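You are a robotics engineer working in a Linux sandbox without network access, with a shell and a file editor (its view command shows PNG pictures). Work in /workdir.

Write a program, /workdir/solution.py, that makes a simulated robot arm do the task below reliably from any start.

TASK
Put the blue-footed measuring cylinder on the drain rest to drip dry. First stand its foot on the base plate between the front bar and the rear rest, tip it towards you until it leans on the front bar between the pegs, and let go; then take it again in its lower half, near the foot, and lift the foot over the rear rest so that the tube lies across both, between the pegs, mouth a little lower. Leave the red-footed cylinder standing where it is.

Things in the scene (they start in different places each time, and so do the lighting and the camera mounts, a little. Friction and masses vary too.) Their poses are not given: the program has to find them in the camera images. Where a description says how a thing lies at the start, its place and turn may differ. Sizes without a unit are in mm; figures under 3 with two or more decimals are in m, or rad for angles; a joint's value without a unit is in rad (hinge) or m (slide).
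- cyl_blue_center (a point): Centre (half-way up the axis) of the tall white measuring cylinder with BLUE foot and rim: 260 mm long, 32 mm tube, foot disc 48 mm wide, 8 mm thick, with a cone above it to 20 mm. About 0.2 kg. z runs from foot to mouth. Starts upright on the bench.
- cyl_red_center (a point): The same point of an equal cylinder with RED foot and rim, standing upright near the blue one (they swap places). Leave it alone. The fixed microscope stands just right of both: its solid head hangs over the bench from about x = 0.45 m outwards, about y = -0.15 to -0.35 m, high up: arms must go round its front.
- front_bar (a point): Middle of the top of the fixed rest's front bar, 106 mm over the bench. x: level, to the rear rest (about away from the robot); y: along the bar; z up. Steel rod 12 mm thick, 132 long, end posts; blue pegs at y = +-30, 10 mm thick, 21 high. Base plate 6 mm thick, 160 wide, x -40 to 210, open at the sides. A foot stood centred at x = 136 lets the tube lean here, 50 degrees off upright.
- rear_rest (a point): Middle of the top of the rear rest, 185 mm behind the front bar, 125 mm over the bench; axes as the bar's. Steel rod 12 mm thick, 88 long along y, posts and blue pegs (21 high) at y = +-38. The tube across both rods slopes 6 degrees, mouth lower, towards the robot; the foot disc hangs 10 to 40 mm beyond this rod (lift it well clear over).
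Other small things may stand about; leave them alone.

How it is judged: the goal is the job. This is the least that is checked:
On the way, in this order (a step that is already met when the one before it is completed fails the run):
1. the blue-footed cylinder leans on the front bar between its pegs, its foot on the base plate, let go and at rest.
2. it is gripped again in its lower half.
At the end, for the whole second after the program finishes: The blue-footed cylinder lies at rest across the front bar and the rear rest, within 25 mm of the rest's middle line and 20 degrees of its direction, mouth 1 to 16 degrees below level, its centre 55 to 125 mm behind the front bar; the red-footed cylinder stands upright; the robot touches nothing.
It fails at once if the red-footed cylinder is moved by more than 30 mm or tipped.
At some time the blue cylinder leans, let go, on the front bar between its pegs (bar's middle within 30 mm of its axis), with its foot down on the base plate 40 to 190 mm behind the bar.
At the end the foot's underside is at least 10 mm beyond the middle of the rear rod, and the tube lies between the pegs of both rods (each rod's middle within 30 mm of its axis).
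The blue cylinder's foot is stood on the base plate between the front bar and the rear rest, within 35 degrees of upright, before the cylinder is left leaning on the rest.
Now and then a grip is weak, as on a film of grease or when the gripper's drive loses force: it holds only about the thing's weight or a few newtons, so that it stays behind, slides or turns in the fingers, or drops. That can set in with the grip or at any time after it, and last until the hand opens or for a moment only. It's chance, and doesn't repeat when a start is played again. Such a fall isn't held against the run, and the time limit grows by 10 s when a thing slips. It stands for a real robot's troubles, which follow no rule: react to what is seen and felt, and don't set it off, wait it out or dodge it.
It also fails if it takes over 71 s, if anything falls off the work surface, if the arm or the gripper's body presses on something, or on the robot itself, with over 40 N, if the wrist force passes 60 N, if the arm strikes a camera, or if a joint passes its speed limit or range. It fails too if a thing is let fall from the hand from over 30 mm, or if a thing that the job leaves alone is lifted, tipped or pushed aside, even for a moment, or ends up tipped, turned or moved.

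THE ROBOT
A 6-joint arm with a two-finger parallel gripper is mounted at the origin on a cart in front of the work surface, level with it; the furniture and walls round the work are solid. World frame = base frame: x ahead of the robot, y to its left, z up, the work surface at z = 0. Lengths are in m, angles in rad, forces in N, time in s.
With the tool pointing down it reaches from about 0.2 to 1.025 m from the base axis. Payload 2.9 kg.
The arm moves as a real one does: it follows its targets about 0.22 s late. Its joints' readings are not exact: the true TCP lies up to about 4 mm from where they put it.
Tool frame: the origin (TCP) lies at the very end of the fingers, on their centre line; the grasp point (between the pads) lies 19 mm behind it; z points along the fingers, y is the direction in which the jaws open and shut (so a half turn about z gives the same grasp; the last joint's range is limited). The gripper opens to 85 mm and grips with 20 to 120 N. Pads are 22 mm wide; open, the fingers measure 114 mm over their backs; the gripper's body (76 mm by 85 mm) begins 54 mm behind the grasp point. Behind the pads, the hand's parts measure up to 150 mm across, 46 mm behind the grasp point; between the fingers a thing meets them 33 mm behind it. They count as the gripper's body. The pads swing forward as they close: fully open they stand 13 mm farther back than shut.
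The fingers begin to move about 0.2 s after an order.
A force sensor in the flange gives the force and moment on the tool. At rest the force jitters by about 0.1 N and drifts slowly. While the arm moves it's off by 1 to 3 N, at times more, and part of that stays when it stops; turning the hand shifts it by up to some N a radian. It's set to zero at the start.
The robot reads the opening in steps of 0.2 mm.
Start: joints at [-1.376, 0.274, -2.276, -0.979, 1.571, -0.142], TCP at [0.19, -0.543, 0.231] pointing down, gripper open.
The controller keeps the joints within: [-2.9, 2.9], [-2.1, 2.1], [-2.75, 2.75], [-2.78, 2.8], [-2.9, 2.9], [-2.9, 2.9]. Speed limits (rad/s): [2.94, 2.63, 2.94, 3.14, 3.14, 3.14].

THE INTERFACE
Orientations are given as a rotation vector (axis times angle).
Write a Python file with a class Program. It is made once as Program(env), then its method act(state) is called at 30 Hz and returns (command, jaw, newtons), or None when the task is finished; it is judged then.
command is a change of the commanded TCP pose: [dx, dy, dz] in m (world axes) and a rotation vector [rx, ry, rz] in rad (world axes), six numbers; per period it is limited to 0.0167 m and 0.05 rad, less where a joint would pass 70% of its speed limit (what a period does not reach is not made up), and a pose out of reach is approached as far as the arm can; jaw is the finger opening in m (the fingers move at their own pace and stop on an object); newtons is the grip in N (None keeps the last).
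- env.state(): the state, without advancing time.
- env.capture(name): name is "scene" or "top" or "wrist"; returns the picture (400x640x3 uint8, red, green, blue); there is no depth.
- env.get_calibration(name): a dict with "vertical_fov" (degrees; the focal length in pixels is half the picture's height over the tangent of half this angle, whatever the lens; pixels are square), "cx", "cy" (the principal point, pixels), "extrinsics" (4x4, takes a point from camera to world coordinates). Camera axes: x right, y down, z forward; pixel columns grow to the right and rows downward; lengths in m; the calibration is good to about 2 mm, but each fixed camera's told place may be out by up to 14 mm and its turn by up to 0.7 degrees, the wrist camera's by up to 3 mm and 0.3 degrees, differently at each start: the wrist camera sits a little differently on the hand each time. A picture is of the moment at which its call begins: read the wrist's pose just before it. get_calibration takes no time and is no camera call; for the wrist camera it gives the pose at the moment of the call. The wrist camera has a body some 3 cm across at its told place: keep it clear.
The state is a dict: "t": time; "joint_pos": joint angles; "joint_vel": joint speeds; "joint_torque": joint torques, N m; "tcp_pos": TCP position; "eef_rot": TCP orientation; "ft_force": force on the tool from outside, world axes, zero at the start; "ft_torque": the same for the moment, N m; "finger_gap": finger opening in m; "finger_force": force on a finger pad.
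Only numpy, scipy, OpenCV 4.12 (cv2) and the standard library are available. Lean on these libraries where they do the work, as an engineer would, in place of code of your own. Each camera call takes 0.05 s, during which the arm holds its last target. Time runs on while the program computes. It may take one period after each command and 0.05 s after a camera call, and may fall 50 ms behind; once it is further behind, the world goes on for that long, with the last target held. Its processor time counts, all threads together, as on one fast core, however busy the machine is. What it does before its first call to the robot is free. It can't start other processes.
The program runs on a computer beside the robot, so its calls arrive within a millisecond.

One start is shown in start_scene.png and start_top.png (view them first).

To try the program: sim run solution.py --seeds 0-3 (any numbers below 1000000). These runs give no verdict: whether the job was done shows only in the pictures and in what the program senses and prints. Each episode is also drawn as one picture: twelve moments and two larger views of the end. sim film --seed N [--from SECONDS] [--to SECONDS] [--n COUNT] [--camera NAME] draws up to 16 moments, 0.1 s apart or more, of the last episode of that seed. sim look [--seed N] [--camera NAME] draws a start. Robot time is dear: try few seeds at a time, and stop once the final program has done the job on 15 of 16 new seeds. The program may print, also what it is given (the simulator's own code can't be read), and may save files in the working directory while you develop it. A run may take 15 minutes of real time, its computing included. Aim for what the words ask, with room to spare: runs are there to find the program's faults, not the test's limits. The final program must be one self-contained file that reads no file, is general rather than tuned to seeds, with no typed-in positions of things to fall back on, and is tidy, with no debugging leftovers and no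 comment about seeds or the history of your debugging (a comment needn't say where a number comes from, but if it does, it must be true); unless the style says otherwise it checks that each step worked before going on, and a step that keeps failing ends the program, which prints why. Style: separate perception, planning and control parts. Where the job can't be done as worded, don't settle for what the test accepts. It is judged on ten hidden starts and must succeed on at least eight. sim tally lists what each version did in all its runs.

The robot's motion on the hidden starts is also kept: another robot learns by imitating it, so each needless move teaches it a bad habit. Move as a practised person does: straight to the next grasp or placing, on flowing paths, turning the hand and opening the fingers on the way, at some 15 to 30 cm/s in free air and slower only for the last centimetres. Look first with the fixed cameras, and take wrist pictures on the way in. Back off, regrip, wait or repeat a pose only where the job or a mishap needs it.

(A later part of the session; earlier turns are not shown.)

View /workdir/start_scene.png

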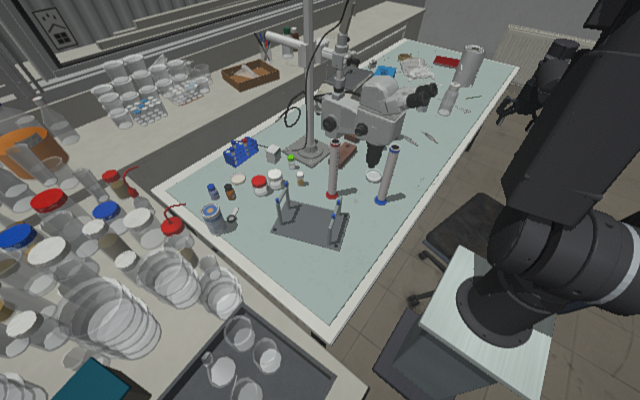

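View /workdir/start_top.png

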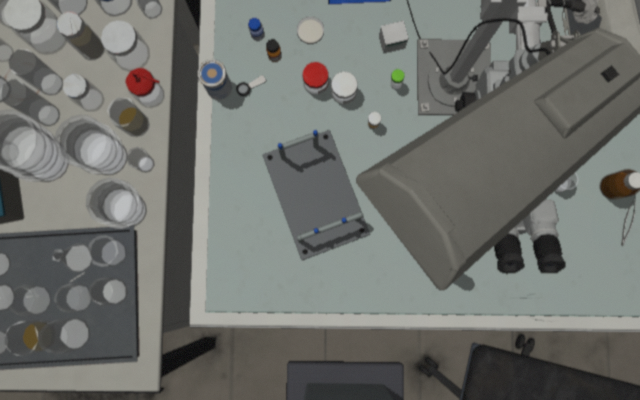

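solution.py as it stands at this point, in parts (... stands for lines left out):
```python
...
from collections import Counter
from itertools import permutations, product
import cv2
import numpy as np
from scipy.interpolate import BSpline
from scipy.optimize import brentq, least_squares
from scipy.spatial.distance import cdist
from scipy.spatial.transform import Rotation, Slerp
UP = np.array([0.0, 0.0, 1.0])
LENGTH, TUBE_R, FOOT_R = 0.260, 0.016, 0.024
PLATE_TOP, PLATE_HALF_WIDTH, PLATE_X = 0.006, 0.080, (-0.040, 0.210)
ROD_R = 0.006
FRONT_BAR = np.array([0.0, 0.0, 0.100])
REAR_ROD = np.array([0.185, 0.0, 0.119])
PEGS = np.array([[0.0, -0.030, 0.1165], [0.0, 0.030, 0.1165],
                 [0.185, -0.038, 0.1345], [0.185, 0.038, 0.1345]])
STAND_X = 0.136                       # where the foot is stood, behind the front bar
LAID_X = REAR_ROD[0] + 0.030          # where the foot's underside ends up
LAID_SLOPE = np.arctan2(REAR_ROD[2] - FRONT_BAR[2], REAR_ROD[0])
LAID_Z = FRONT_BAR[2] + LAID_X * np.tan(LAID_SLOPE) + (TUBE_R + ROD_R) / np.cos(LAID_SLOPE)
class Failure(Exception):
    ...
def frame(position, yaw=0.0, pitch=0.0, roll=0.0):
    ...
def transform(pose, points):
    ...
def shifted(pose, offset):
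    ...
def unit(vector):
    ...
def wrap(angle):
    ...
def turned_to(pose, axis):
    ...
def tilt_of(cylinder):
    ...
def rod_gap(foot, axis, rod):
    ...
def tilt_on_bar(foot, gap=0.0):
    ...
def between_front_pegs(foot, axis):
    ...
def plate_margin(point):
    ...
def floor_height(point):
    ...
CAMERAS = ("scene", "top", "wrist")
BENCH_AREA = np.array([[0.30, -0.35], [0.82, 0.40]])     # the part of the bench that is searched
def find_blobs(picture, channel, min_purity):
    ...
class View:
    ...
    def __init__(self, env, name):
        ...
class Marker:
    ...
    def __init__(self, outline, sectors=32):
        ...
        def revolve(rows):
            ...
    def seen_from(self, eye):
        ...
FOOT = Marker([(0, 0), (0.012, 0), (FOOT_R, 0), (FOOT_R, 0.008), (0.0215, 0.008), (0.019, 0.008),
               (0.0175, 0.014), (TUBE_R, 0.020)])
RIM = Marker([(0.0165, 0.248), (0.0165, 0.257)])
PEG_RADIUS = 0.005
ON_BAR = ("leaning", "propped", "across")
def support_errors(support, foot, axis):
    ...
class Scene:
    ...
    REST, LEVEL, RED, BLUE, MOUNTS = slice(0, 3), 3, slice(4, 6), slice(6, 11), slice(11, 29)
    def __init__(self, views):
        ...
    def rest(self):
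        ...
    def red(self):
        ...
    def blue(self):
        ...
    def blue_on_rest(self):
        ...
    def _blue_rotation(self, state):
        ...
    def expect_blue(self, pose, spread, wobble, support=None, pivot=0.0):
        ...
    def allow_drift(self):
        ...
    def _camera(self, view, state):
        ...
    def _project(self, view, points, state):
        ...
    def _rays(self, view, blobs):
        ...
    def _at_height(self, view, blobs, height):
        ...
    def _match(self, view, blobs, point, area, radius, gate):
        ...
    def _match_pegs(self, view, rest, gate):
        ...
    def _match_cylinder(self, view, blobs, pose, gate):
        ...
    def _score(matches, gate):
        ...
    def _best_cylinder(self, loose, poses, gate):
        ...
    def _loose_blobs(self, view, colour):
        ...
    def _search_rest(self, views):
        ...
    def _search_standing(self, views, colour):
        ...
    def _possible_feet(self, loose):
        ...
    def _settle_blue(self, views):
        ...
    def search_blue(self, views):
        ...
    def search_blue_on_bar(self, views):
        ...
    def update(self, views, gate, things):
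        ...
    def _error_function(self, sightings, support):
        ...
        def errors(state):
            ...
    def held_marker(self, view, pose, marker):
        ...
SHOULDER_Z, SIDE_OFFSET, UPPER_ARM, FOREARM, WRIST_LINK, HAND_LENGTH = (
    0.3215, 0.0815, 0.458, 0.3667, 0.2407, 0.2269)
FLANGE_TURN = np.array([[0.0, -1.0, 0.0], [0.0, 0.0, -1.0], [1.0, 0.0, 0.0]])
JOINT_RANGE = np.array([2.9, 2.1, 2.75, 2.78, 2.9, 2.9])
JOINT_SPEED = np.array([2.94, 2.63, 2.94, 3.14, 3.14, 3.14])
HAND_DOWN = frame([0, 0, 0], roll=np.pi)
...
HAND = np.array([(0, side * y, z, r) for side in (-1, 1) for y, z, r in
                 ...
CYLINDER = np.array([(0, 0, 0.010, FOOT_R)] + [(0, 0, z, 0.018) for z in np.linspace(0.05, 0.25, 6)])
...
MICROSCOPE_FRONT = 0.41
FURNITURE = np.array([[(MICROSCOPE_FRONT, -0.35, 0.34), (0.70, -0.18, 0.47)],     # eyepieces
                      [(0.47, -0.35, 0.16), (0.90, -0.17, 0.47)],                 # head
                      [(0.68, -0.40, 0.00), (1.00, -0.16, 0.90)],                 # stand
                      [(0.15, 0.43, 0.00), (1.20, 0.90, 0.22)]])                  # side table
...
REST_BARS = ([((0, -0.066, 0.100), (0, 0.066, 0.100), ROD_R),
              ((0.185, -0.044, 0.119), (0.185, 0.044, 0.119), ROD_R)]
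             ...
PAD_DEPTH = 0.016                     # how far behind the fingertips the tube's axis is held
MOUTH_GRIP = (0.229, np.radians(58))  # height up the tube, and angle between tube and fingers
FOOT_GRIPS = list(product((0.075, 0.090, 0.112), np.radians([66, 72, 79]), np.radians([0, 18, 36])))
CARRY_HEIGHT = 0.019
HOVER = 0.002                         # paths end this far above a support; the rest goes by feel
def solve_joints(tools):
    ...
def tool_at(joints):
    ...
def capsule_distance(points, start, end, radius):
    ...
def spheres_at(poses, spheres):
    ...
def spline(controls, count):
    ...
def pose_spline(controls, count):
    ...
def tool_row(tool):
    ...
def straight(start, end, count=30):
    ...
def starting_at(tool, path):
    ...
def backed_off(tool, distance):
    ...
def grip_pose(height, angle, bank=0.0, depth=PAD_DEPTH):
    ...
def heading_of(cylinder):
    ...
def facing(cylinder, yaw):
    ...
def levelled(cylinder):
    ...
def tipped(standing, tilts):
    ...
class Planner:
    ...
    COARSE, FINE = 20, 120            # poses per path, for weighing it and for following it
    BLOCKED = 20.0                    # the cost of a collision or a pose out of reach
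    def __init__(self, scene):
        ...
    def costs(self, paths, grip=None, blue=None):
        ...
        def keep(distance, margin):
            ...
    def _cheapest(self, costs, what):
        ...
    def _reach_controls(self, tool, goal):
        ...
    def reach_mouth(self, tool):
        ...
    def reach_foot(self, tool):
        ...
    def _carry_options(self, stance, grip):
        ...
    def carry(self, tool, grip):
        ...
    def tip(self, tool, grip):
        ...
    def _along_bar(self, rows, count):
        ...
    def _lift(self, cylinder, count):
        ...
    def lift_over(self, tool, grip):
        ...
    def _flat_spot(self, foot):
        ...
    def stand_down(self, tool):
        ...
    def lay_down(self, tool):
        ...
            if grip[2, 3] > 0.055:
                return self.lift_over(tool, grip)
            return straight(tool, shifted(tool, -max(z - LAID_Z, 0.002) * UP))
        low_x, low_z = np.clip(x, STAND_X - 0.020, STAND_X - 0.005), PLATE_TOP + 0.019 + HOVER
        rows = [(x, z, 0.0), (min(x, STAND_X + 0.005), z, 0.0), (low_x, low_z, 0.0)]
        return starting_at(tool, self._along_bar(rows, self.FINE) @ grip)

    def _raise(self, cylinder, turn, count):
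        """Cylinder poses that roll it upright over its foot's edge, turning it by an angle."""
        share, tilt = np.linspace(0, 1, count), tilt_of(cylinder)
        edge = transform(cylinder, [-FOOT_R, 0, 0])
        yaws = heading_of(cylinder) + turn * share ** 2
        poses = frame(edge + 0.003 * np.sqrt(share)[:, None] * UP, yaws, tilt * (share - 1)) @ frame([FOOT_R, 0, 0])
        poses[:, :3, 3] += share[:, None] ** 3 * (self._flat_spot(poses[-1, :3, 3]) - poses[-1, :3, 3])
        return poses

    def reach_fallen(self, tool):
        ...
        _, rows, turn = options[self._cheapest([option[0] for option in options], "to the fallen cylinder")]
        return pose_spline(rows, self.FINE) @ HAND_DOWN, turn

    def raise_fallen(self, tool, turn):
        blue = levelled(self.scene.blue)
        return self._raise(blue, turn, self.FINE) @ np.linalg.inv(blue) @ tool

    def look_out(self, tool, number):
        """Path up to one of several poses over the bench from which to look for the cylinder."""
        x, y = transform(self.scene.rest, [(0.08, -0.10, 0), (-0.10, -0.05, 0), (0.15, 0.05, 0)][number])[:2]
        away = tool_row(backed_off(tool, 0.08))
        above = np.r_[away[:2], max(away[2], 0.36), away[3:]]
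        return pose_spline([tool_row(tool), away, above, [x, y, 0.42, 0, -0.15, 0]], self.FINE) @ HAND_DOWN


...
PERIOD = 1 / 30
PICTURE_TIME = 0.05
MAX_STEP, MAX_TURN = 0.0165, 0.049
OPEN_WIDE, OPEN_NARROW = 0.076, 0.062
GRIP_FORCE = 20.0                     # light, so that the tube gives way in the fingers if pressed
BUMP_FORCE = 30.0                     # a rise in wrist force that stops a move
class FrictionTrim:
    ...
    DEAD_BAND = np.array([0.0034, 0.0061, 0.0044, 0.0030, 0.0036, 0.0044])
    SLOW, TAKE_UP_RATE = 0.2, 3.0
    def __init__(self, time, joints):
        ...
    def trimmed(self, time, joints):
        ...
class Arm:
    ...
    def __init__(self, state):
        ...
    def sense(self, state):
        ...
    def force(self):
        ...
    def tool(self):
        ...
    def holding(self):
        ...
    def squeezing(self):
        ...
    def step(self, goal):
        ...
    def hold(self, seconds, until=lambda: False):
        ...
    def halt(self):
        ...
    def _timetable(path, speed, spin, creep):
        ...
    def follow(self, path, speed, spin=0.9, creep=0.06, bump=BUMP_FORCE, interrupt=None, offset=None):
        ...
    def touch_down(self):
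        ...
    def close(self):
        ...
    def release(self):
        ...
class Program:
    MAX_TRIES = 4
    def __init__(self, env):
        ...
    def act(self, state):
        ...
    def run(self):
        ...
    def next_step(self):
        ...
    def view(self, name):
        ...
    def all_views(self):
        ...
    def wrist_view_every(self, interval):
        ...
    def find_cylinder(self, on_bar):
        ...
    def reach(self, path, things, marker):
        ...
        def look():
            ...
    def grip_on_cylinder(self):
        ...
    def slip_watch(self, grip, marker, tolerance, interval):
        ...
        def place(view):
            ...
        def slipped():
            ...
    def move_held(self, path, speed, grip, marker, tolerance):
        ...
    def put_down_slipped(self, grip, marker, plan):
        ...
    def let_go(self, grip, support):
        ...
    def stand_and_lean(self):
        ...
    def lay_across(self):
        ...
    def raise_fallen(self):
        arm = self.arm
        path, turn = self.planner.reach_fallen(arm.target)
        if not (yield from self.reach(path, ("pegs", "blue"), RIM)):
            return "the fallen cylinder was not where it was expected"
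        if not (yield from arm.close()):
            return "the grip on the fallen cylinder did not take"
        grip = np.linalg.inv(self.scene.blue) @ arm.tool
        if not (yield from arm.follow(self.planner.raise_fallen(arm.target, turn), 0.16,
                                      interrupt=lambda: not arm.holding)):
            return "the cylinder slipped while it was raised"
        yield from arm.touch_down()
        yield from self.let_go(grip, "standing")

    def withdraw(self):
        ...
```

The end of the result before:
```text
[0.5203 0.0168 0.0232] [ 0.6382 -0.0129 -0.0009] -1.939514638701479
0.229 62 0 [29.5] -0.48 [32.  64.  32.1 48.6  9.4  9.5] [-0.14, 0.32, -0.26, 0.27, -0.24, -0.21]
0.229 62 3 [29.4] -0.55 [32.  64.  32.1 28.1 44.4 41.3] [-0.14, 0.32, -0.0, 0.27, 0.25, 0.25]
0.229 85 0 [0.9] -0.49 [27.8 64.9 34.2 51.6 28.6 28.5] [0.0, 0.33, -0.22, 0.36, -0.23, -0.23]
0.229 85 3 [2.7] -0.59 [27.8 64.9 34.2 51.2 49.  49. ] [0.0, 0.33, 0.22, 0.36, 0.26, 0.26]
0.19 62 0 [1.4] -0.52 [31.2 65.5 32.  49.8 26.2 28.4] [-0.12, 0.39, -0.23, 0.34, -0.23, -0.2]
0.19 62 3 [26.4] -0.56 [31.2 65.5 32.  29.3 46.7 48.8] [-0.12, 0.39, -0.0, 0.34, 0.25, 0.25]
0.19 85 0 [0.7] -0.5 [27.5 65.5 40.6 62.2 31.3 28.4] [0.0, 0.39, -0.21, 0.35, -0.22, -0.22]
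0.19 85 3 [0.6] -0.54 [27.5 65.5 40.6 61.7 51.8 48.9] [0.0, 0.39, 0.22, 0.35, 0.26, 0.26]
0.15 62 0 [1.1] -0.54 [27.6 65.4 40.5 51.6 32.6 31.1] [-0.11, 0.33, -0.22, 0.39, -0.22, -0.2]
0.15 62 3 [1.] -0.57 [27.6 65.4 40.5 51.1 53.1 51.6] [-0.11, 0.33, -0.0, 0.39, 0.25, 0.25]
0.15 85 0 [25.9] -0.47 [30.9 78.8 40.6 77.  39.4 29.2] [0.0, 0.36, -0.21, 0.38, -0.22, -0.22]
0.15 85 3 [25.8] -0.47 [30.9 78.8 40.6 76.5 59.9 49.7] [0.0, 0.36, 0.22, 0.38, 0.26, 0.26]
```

```bash
cd /workdir; python3 - <<'E'
s=open('solution.py').read()
def rep(a,b):
    global s
    assert s.count(a)==1,a
    s=s.replace(a,b)
def between(a,b,new):
    global s
    i=s.index(a);j=s.index(b,i) if b else len(s);s=s[:i]+new+s[j:]
between("    def _raise","    def look_out",'''    def _raise(self, cylinder, spin, drag, count):
        """Cylinder poses that raise it on its foot's edge while spinning it about its axis.

        The foot is drawn `drag` towards where the mouth lay, which takes the hand the same way.
        """
        share, heading = np.linspace(0, 1, count), heading_of(cylinder)
        edge = transform(cylinder, [-FOOT_R, 0, 0]) + 0.003 * np.sqrt(share)[:, None] * UP
        poses = (frame(edge, heading, tilt_of(cylinder) * (share - 1))
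                 @ frame([FOOT_R, 0, 0], spin * np.clip(1.4 * share - 0.4, 0, 1)))
        foot = poses[-1, :3, 3]
        spot = self._flat_spot(foot - drag * np.array([np.cos(heading), np.sin(heading), 0]))
        poses[:, :3, 3] += share[:, None] ** 2 * (spot - foot)
        poses[:, 2, 3] += 0.05 * drag * np.sin(np.pi * share)
        return poses

    def reach_fallen(self, tool):
        """Path to a grip on the fallen cylinder, and the style in which it can then be raised."""
        blue = levelled(self.scene.blue)
        styles = list(product(np.radians([0, -60, 60, -120, 120, -175, 175]), (0.0, 0.09)))
        raises = [self._raise(blue, *style, self.COARSE) for style in styles]
        options = []
        for height, angle, flip in product((0.225, 0.19), np.radians([64, 80]), (0, np.pi)):
            grip = grip_pose(height, angle, depth=0.007) @ frame([0, 0, 0], flip)
            rows = self._reach_controls(tool, blue @ grip)
            costs = self.costs([pose_spline(rows, self.COARSE) @ HAND_DOWN])
            if costs[0] < self.BLOCKED:
                costs = costs + self.costs([poses @ grip for poses in raises], grip)
            options.append((costs.min(), rows, styles[costs.argmin()]))
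        _, rows, style = options[self._cheapest([option[0] for option in options], "to the fallen cylinder")]
        return pose_spline(rows, self.FINE) @ HAND_DOWN, style

    def raise_fallen(self, tool, style):
        blue = levelled(self.scene.blue)
        return self._raise(blue, *style, self.FINE) @ np.linalg.inv(blue) @ tool

''')
rep("path, turn = self.planner","path, style = self.planner")
rep("raise_fallen(arm.target, turn)","raise_fallen(arm.target, style)")
open('solution.py','w').write(s)
E
cat > dev/ly.py <<'E'
from dev.replay import *
P,e=replay('4584',4.5);sc=P.scene;pl=P.planner;tool=load('4584')[0][-1][1]
sc.expect_blue(sc.rest@S.turned_to(S.frame([-0.0612,-0.1789,0.0241]),S.unit(np.array([0.7188,0.6951,-0.0082]))),.01,.01,'lying')
try: print(pl.reach_fallen(tool)[1])
except S.Failure as f: print(f)
rng=np.random.default_rng(1);ok=n=0
while n<40:
    sc.state[4:6]=(0.64,-.02) if rng.random()<.5 else (.45,-.04)
    h=rng.uniform(-np.pi,0);f=np.array([rng.uniform(.45,.68),rng.uniform(-.1,.08),.024]);b=S.frame(f,h,-1.6)
    c,r=S.spheres_at(b[None],S.CYLINDER);l=S.transform(np.linalg.inv(sc.rest),c)
    if min((S.capsule_distance(l,*x)-r).min() for x in S.REST_BARS)<0 or (np.hypot(*(c[0,:,:2]-sc.state[4:6]).T)<.05).any() or c[0,:,0].min()<.33: continue
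    n+=1;sc.expect_blue(b,.01,.01,'lying');t=time.time()
    try: st=pl.reach_fallen(tool)[1];ok+=1
    except S.Failure: print('no',f.round(2),round(h,1),sc.state[4:6])
print(ok,n,time.time()-t)
E
python3 -m dev.ly
```

```text
(np.float64(3.0543261909900767), 0.09)
no [ 0.5  -0.05  0.02] -1.9 [ 0.64 -0.02]
no [ 0.57 -0.05  0.02] -0.9 [ 0.45 -0.04]
no [0.61 0.04 0.02] -0.6 [ 0.64 -0.02]
no [ 0.65 -0.02  0.02] -0.4 [ 0.45 -0.04]
no [0.5  0.02 0.02] -2.3 [ 0.45 -0.04]
no [0.64 0.06 0.02] -0.3 [ 0.45 -0.04]
no [ 0.63 -0.06  0.02] -2.4 [ 0.45 -0.04]
no [ 0.64 -0.07  0.02] -2.9 [ 0.45 -0.04]
no [0.54 0.03 0.02] -1.2 [ 0.64 -0.02]
no [ 0.61 -0.08  0.02] -0.7 [ 0.64 -0.02]
no [ 0.62 -0.03  0.02] -0.5 [ 0.45 -0.04]
no [ 0.48 -0.06  0.02] -2.0 [ 0.64 -0.02]
no [0.52 0.   0.02] -2.2 [ 0.64 -0.02]
no [ 0.61 -0.01  0.02] -0.3 [ 0.45 -0.04]
no [ 0.5  -0.08  0.02] -1.6 [ 0.64 -0.02]
no [0.59 0.02 0.02] -0.1 [ 0.64 -0.02]
no [0.54 0.07 0.02] -2.2 [ 0.45 -0.04]
no [0.64 0.01 0.02] -1.2 [ 0.45 -0.04]
no [ 0.48 -0.06  0.02] -1.6 [ 0.64 -0.02]
no [0.63 0.01 0.02] -1.9 [ 0.45 -0.04]
no [0.57 0.01 0.02] -0.7 [ 0.45 -0.04]
no [ 0.51 -0.08  0.02] -0.9 [ 0.64 -0.02]
no [0.67 0.04 0.02] -0.1 [ 0.64 -0.02]
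no [ 0.67 -0.1   0.02] -0.5 [ 0.45 -0.04]
no [ 0.49 -0.03  0.02] -1.0 [ 0.64 -0.02]
no [0.6  0.07 0.02] -0.1 [ 0.64 -0.02]
14 40 0.026038169860839844
```

```bash
cd /workdir; cat > dev/ly2.py <<'E'
from dev.replay import *
P,e=replay('4584',4.5);sc=P.scene;pl=P.planner;tool=load('4584')[0][-1][1]
rng=np.random.default_rng(1);n=0
while n<40:
    sc.state[4:6]=(0.64,-.02) if rng.random()<.5 else (.45,-.04)
    h=rng.uniform(-np.pi,0);f=np.array([rng.uniform(.45,.68),rng.uniform(-.1,.08),.024]);b=S.frame(f,h,-1.6)
    c,r=S.spheres_at(b[None],S.CYLINDER);l=S.transform(np.linalg.inv(sc.rest),c)
    if min((S.capsule_distance(l,*x)-r).min() for x in S.REST_BARS)<0 or (np.hypot(*(c[0,:,:2]-sc.state[4:6]).T)<.05).any() or c[0,:,0].min()<.33: continue
    n+=1;out=''
    rs=[pl._raise(b,sp,d,20) for sp,d in S.product(np.radians([0,-60,60,-120,120,-175,175]),(0,.09,.16))]
    for hh,a,fl in S.product((.225,.19,.15),(64,80,100),(0,np.pi)):
        g=S.grip_pose(hh,np.radians(a),depth=.007)@S.frame([0,0,0],fl);p=S.pose_spline(pl._reach_controls(tool,b@g),20)@S.HAND_DOWN
        if S.solve_joints(p)[2].max()>0: out+='j'
        elif pl.costs([p])[0]>20: out+='c'
        else: out+='O' if pl.costs([x@g for x in rs],g).min()<20 else 'r'
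    print(f.round(2),round(h,1),sc.state[4],out[:6],out[6:12],out[12:])
E
python3 -m dev.ly2
```

```text
[ 0.62 -0.    0.02] -3.1 0.45 jOjrjr jrjrjr jrjrjc
[ 0.5  -0.05  0.02] -1.9 0.64 rrcccc cccccc ccccrr
[ 0.57 -0.05  0.02] -0.9 0.45 jjjjOO jjjjOO jjOrrr
[0.59 0.07 0.02] -0.7 0.45 jjOrcc cccccc cccccc
[0.57 0.04 0.02] -1.5 0.45 OOOOrr rrcccc cccccc
[0.61 0.04 0.02] -0.6 0.64 jjjjOO jjjjrr jjcccc
[ 0.65 -0.02  0.02] -0.4 0.45 jjjjOO jjjjOr jjOrOr
[0.6  0.03 0.02] -3.1 0.64 jOjcjr jOjcjr jOjrjr
[0.5  0.02 0.02] -2.3 0.45 ccccrr ccrcrr Ocrrcc
[ 0.59 -0.1   0.02] -1.8 0.45 Occccc rrcccc ccccrr
[0.64 0.06 0.02] -0.3 0.45 jjjjOr jjjjOr jjrrcj
[ 0.63 -0.06  0.02] -2.4 0.45 rrrrcc rrrrcc rrrrcc
[ 0.64 -0.07  0.02] -2.9 0.45 jrrrcc jcrrcc ccrrcc
[0.54 0.03 0.02] -1.2 0.64 cccccc cccccc cccccc
[ 0.58 -0.06  0.02] -2.1 0.45 rOrrcc rOcccc cccccc
[ 0.51 -0.09  0.02] -2.4 0.45 rOcccc rrccrr ccccrr
[ 0.61 -0.08  0.02] -0.7 0.64 jjjjOO jjjjrr jjrrrr
[ 0.62 -0.03  0.02] -0.5 0.45 jjjjOO jjjjrr jjrrcc
[ 0.48 -0.06  0.02] -2.0 0.64 cccccc ccccrr ccrrrr
[0.52 0.   0.02] -2.2 0.64 ccccrr ccrcrr rcrrrr
[ 0.61 -0.01  0.02] -0.3 0.45 jjjjjj jjjjcj jjjjcj
[ 0.5  -0.08  0.02] -1.6 0.64 cccccc ccccrr ccrcrr
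[ 0.67 -0.03  0.02] -2.7 0.45 rOrrrr rrrrrr rrrrrr
[0.59 0.02 0.02] -0.1 0.64 jjjjjj jjjjrj jjjjrj
[0.54 0.07 0.02] -2.2 0.45 cccccc ccccrr ccrcrr
[ 0.54 -0.01  0.02] -1.9 0.45 ccOcrr OcOrrr Orrrcc
[ 0.68 -0.05  0.02] -2.2 0.64 rOccrr rOccrr ccrrrr
[0.64 0.01 0.02] -1.2 0.45 cccccc cccccc cccccc
[ 0.48 -0.06  0.02] -1.6 0.64 cccccc ccccrr ccrcrr
[0.63 0.01 0.02] -1.9 0.45 cccccc cccccc ccrrcc
[ 0.59 -0.05  0.02] -0.8 0.45 jjjjOO jjOrOO jjOrrr
[0.57 0.01 0.02] -0.7 0.45 jjjjOr jjjjOr jjjjOr
[ 0.51 -0.08  0.02] -0.9 0.64 jjjjjj jjjjjj jjjjrr
[ 0.49 -0.    0.02] -2.6 0.64 rOrrrr rOrrrr rOrrrr
[0.67 0.04 0.02] -0.1 0.64 jjjjOj jjjjOj jjOjOj
[ 0.67 -0.1   0.02] -0.5 0.45 jjjjcc jjcccc jjcccj
[ 0.59 -0.09  0.02] -1.1 0.45 ccccrr ccOrrr OrOrrr
[ 0.49 -0.03  0.02] -1.0 0.64 jjjjjj jjjjjj jjjjjj
[0.47 0.07 0.02] -2.9 0.45 jOjcjc jOjcjc jOjcjr
[0.6  0.07 0.02] -0.1 0.64 jjjjjj jjjjOj jjjjOj
```

```bash
cd /workdir; sed -i 's/product((0.225, 0.19), np.radians(\[64, 80\]), (0, np.pi))/product((0.225, 0.19, 0.15), np.radians([64, 80, 100]), (0, np.pi))/; s/-175, 175\]), (0.0, 0.09)))/-175, 175]), (0.0, 0.09, 0.16)))/' solution.py; python3 -m dev.ly | tail -1
for a in f:13 t:5; do (sim run dev/f_${a%:*}.py --seeds ${a#*:} | cut -c1-170 | grep -v "run$") ; done
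```

```text
24 40 0.08059024810791016
seed 13: ran (23.23 s, 0.53 s of it while the program computed)
  peaks (forces smoothed over 0.04 s; joint_speed as a share of its limit): {'wrist_N': 26.39, 'joint_speed': 0.46}
  printed:
    ID 3611
    At 6.5 s the cylinder slipped while it was carried; looking at the cylinder again.
    fault at 10.475
    At 10.8 s the cylinder slipped while it was carried; looking at the cylinder again.
    end 21.7833 across [0.2174 0.0003 0.1446] [-0.9946  0.0081 -0.1035] 
seed 13 drawn, picture: /workdir/pics/film_35_13.png
seed 5: ran (20.04 s, 0.51 s of it while the program computed)
  peaks (forces smoothed over 0.04 s; joint_speed as a share of its limit): {'wrist_N': 3.87, 'joint_speed': 0.38}
  printed:
    ID 4584
    fault at 5.8833
    At 6.7 s the cylinder slipped while it was carried; looking at the cylinder again.
    Giving up: no clear path to the cylinder's mouth.
    end 18.6417 standing [-0.0773 -0.1972 -0.0028] [-0.0025 -0.0003  1.    ] 
seed 5 drawn, picture: /workdir/pics/film_36_5.png
```

```bash
cd /workdir; python3 -c "
from dev.u import *
trace('3611',4.3,7.2,2);trace('4584',11,19,6);sheet('3611',4.3,8.5,cam=None,c=5,k=.6)"; python3 - <<'E'
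from dev.replay import *
P,e=replay('4584',4.5);sc=P.scene;pl=P.planner;tool=load('4584')[0][-1][1]
sc.expect_blue(sc.rest@S.frame([-0.0773,-0.1972,0]),.01,.01,'standing');print(S.tool_row(tool),sc.blue[:3,3],sc.red[:3,3],S.solve_joints(tool[None])[0])
g=S.grip_pose(*S.MOUTH_GRIP)
for yaw in np.radians(np.arange(-20,141,16)):
    st=S.frame(sc.blue[:3,3],yaw);p=S.pose_spline(pl._reach_controls(tool,st@g),20)@S.HAND_DOWN
    print(round(yaw,1),pl.costs([p],blue=sc.blue),pl.costs([p]),S.solve_joints(p)[2].max(),pl._carry_options(st,g)[1].min())
E
```

View /workdir/pics/film_36_5.png

View /workdir/d/a.png

```text
4.38 [700.5 108.  242.1] [ -4.9 -17.9 -16.4] F [ 5.1  1.7 -0.9] M [ 0.51 -0.01  0.08] 76.0 0.0
4.45 [699.3 102.1 237.6] [ -4.8 -15.1 -14. ] F [4.1 0.6 0.2] M [ 0.54 -0.03  0.07] 76.0 0.0
4.52 [698.6  96.8 233.7] [ -4.9 -12.  -11.6] F [ 5.2  2.  -0. ] M [ 0.49 -0.03  0.08] 76.0 0.0
4.58 [697.4  92.1 229.8] [-4.1 -8.7 -8.7] F [ 4.4  1.4 -0. ] M [ 0.53 -0.04  0.07] 76.0 0.0
4.65 [696.   88.1 226.8] [-2.6 -4.7 -5.7] F [ 4.4  1.4 -0.7] M [ 0.52 -0.04  0.05] 76.0 0.0
4.72 [694.8  85.2 224.9] [-1.4 -1.8 -3.7] F [ 3.9  1.  -0.7] M [ 0.53 -0.03  0.06] 76.0 0.0
4.78 [694.1  83.4 223.8] [-0.7 -0.1 -2.7] F [ 4.4  1.7 -0.7] M [ 0.53 -0.03  0.06] 76.0 0.0
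4.85 [693.9  82.7 223.4] [-0.6  0.7 -2.3] F [ 5.   2.1 -0.3] M [ 0.51 -0.02  0.08] 72.5 0.0
4.92 [694.1  82.5 223.3] [-0.8  0.9 -2.2] F [ 5.   2.1 -0.4] M [ 0.52 -0.01  0.07] 63.3 0.0
4.98 [694.2  82.5 223.3] [-0.9  0.9 -2.1] F [ 5.1  2.1 -0.3] M [ 0.51 -0.03  0.08] 53.3 0.0
5.05 [694.2  82.5 223.2] [-0.8  0.9 -2. ] F [5.  1.9 0.2] M [ 0.52 -0.02  0.08] 43.3 0.0
5.12 [694.   82.5 223. ] [-0.7  0.9 -1.8] F [ 5.   1.9 -0.4] M [ 0.53 -0.01  0.07] 32.9 0.0
5.18 [694.1  82.4 223. ] [-0.7  1.  -1.9] F [4.5 2.6 3.4] M [ 0.1   0.24 -0.04] 31.4 22.3
5.30 [694.   82.4 223. ] [-0.7  1.   0.5] F [4.5 2.6 4.3] M [-0.07  0.28 -0.06] 31.4 22.3
5.37 [694.   82.4 222.9] [-1.   1.6  5.2] F [4.3 2.4 0.9] M [0.42 0.11 0.  ] 31.4 21.0
5.43 [694.   82.4 222.9] [-1.   1.6  5.3] F [ 4.3  2.2 -0.1] M [0.58 0.03 0.02] 31.8 5.2
5.50 [693.2  82.2 222.9] [-0.2  1.8  5.3] F [ 5.2  2.3 -0.1] M [ 0.54 -0.05  0.08] 31.8 4.5
5.57 [692.2  81.9 223.8] [0.8 2.  4.3] F [ 5.3  1.4 -0.9] M [ 0.6  -0.12  0.11] 31.9 4.4
5.63 [692.8  82.1 226.1] [0.2 1.9 2. ] F [ 4.6  2.1 -2.4] M [ 0.78 -0.11  0.07] 31.4 23.3
5.70 [693.7  82.4 228.2] [-0.7  1.5 -0.1] F [ 5.3  1.9 -2.8] M [ 0.81 -0.11  0.09] 31.4 23.3
5.97 [693.6  82.7 229.1] [-0.5  1.  -1.6] F [ 4.9  2.5 -2.4] M [ 0.8  -0.09  0.05] 31.4 23.3
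6.03 [693.6  82.8 229.1] [-0.3  0.3 -3.8] F [ 5.   2.7 -2.4] M [ 0.82 -0.1   0.07] 31.4 23.3
6.15 [693.4  82.9 228.9] [-0.1 -0.  -4.1] F [ 4.7  2.6 -2.3] M [ 0.79 -0.11  0.07] 31.4 23.3
6.22 [693.8  83.1 228.9] [-0.5 -0.2 -4.7] F [ 4.8  2.3 -1. ] M [ 0.75 -0.12  0.08] 31.4 23.3
6.28 [694.2  83.3 228.5] [-0.9 -0.4 -4.8] F [ 5.   2.7 -1.2] M [ 0.79 -0.11  0.09] 31.4 23.3
6.35 [693.5  83.2 227.4] [-0.2 -0.3 -4.3] F [ 5.   1.7 -1.9] M [ 0.79 -0.09  0.06] 31.4 23.3
6.42 [692.9  83.  225.9] [ 0.4 -0.2 -3.3] F [ 4.9  2.1 -0.8] M [ 0.79 -0.08  0.07] 31.4 23.3
6.48 [692.9  83.  224.5] [ 0.4 -0.1  1.5] F [ 4.6  3.8 23.1] M [-2.52  0.98 -0.12] 31.4 24.5
6.55 [693.7  83.2 224.3] [-0.4 -0.3  1.7] F [ 5.1  3.4 27.1] M [-3.28  1.08 -0.17] 31.4 24.5
6.62 [693.7  83.2 224.3] [-0.4 -0.3  1.7] F [ 4.5  3.7 26.3] M [-3.15  1.05 -0.17] 31.4 24.5
6.68 [693.7  83.2 224.3] [-0.4 -0.3  1.7] F [ 4.3  2.8 26.2] M [-3.14  1.04 -0.17] 31.4 24.5
6.75 [693.4  83.1 224.1] [-0.1 -0.3  1.9] F [ 4.4  1.3 -1. ] M [ 0.58 -0.05  0.04] 34.9 0.0
6.82 [692.9  83.  224. ] [ 0.4 -0.1  2.1] F [4.9 0.9 0. ] M [ 0.52 -0.03  0.07] 44.5 0.0
6.88 [692.4  82.9 223.7] [ 0.9 -0.   2.3] F [ 4.2  1.2 -0.3] M [ 0.53 -0.02  0.06] 54.5 0.0
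6.95 [692.3  82.9 223.9] [1.  0.  2.1] F [ 4.2  1.8 -0.7] M [ 0.55 -0.04  0.06] 61.7 0.0
11.06 [614.3 146.9 422.3] [-2.2  1.7 23.3] F [-0.3 -2.3  0.4] M [-0.15  0.12  0.05] 61.9 0.0
11.26 [612.1 147.8 438.3] [ 0.7  3.1 14.4] F [-2.2 -1.4 -0.5] M [-0.16  0.19  0.09] 76.0 0.0
11.46 [613.3 150.2 451.1] [ 1.8  3.2 -1.4] F [-2.  -2.2 -0.1] M [-0.12  0.22  0.07] 76.0 0.0
11.66 [613.8 152.5 449.9] [ 4.2  3.4 -7.4] F [-1.8 -1.4  0.6] M [-0.06  0.23  0.06] 76.0 0.0
11.86 [616.3 154.9 442.4] [ 5.   3.4 -9.4] F [-1.7 -1.9  0. ] M [-0.    0.19  0.03] 76.0 0.0
12.06 [620.1 157.4 434.4] [  4.8   3.3 -12.4] F [-0.5 -0.1 -0.3] M [0.03 0.15 0.02] 76.0 0.0
12.26 [623.3 159.8 423.3] [  5.3   3.3 -13.6] F [-0.7 -0.1  0.6] M [0.09 0.14 0.01] 76.0 0.0
12.51 [627.9 162.9 408.5] [  5.3   2.8 -16.4] F [-0.9  0.1 -0.2] M [0.17 0.12 0.02] 76.0 0.0
12.71 [631.2 164.8 395. ] [  5.5   2.6 -19.9] F [-0.6  0.8 -1.1] M [0.2  0.07 0.03] 76.0 0.0
12.96 [635.7 167.  374.7] [  4.8   2.1 -26.2] F [ 1.2 -0.5 -0.4] M [ 0.22 -0.08  0.01] 76.0 0.0
13.21 [640.1 168.8 347.3] [  3.4   1.2 -36.8] F [ 1.8  0.7 -1.6] M [ 0.23 -0.19  0.02] 76.0 0.0
13.41 [642.5 170.1 319. ] [  1.7  -1.6 -58.4] F [1.5 1.1 0.1] M [ 0.28 -0.18  0.03] 76.0 0.0
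13.66 [644.5 168.2 262.6] [ -3.8  -5.  -71.7] F [ 2.9 -0.  -0.2] M [ 0.25 -0.29  0.06] 76.0 0.0
13.91 [640.1 162.9 190.1] [ -5.7  -8.  -68.4] F [ 3.1  0.5 -1.3] M [ 0.27 -0.36  0.06] 76.0 0.0
14.11 [636.6 156.8 137.3] [ -8.9 -10.6 -66.4] F [ 2.   1.  -0.5] M [ 0.26 -0.37  0.07] 76.0 0.0
14.36 [626.7 146.2  73.4] [ -5.5  -8.5 -36.9] F [ 3.4  0.4 -1.2] M [ 0.3  -0.37  0.09] 76.0 0.0
14.61 [619.4 137.3  36.8] [ -2.3  -5.  -16.6] F [ 3.9  1.2 -1.3] M [ 0.34 -0.42  0.12] 76.0 0.0
14.81 [616.1 131.6  21.6] [-0.2 -0.9 -5.7] F [ 2.4 -0.1 -0.6] M [ 0.26 -0.37  0.07] 76.0 0.0
15.01 [614.3 129.1  14.9] [1.5 1.6 1. ] F [ 2.4  0.5 -0.4] M [ 0.27 -0.34  0.08] 72.5 0.0
15.21 [615.2 129.2  15.1] [0.7 1.5 0.7] F [ 2.   0.5 -0.9] M [ 0.3  -0.32  0.06] 43.3 0.0
15.41 [615.3 129.2  15.2] [0.3 1.2 4.3] F [ 1.2 -0.5  1.8] M [ 0.01 -0.    0.07] 31.2 23.1
15.61 [616.1 130.7  18.7] [-2.6 -3.1 19. ] F [ 2.4  1.  -4.9] M [ 0.46 -0.42  0.08] 31.2 22.7
15.81 [616.2 129.5  36.9] [-8.1 -9.2 26.2] F [ 3.6  0.7 -4.2] M [ 0.47 -0.47  0.09] 31.2 22.7
16.01 [610.7 122.7  60.1] [-10.6 -13.1  26.3] F [ 2.  -0.5 -3.2] M [ 0.19 -0.29  0.02] 31.2 22.7
16.21 [603.1 112.5  82.8] [-13.3 -16.7  24. ] F [ 2.8 -0.7 -2.2] M [ 0.04 -0.21 -0.01] 31.2 22.7
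16.41 [593.8  99.3 105.4] [-16.3 -20.   18.4] F [ 1.6 -1.7 -1.4] M [-0.18 -0.01 -0.06] 31.2 22.7
16.61 [581.6  83.2 122.5] [-18.1 -22.6  14.2] F [ 2.4 -2.1 -2.9] M [-0.36  0.11 -0.12] 31.2 22.7
16.81 [567.8  65.  136.1] [-19.4 -24.6   9.1] F [-1.3 -3.1 -0.5] M [-0.54  0.28 -0.17] 31.2 22.7
17.01 [552.8  45.1 145.2] [-19.5 -25.    3.8] F [ 1.6 -1.9 -0.1] M [-0.66  0.39 -0.17] 31.2 22.7
17.21 [537.2  25.  148.6] [-13.6 -17.8   0.5] F [ 0.7 -3.6 -4. ] M [-0.82  0.58 -0.19] 31.2 22.7
17.41 [526.   10.  149.1] [ -8.3 -10.8  -0.9] F [-0.1 -3.8 -2.3] M [-0.87  0.6  -0.27] 31.2 22.8
17.61 [519.5   0.8 149.1] [-2.2 -2.2 -2.3] F [-1.3 -3.9 -3.6] M [-0.91  0.69 -0.2 ] 31.2 22.8
17.81 [518.3  -1.3 148.7] [-1.   0.  -3.5] F [-0.7 -4.2 -3.5] M [-0.9   0.68 -0.28] 31.2 22.8
18.01 [517.5  -1.  146.9] [-0.2 -0.3 -3.2] F [ 0.3 -4.2 -3.2] M [-0.89  0.69 -0.29] 31.2 22.8
18.21 [517.5  -1.4 144.8] [-0.2  0.1 -2.8] F [-1.  -5.  -2.7] M [-0.87  0.62 -0.3 ] 31.2 22.8
18.41 [517.6  -1.7 143.1] [-0.3  0.4 -2.1] F [-0.7 -4.4 -2.3] M [-0.88  0.63 -0.26] 31.2 22.8
18.61 [517.5  -1.7 141.8] [-0.2  0.3 -0.8] F [-0.5 -4.3  0.2] M [-0.51  0.36 -0.26] 34.7 0.0
[ 0.5173 -0.0013  0.141  -2.2139  1.1164 -0.0018] [ 0.5134 -0.0066 -0.0009] [ 0.6382 -0.0129 -0.0009] [[-0.5862  1.2052 -2.6734 -2.4196  2.6841  1.6961]]
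-0.3 [34.2262] [34.2262] 0.032564561324440716 2.7983239999956324
-0.1 [34.2442] [34.2442] 0.031073480284774052 4.876285576164814
0.2 [34.2584] [34.2584] 0.029793751283722275 2.882426396321156
0.5 [34.2704] [34.2704] 0.028685991446397913 1.5603293693401985
0.8 [34.2801] [34.2801] 0.027689434312292177 1.4184281881069223
1.0 [34.2939] [34.2939] 0.026726809003324553 1.0939996266343428
1.3 [34.3218] [34.3218] 0.025710789462453948 0.6228651292551042
1.6 [34.3748] [34.3748] 0.02455160482702798 0.5520252847781005
1.9 [34.4475] [34.4475] 0.023165192855406608 0.6056426376807001
2.2 [34.5016] [34.5016] 0.021481101755246285 0.7697389749767661
2.4 [34.5423] [34.5423] 0.3130086533945502 26.865116122193577
```

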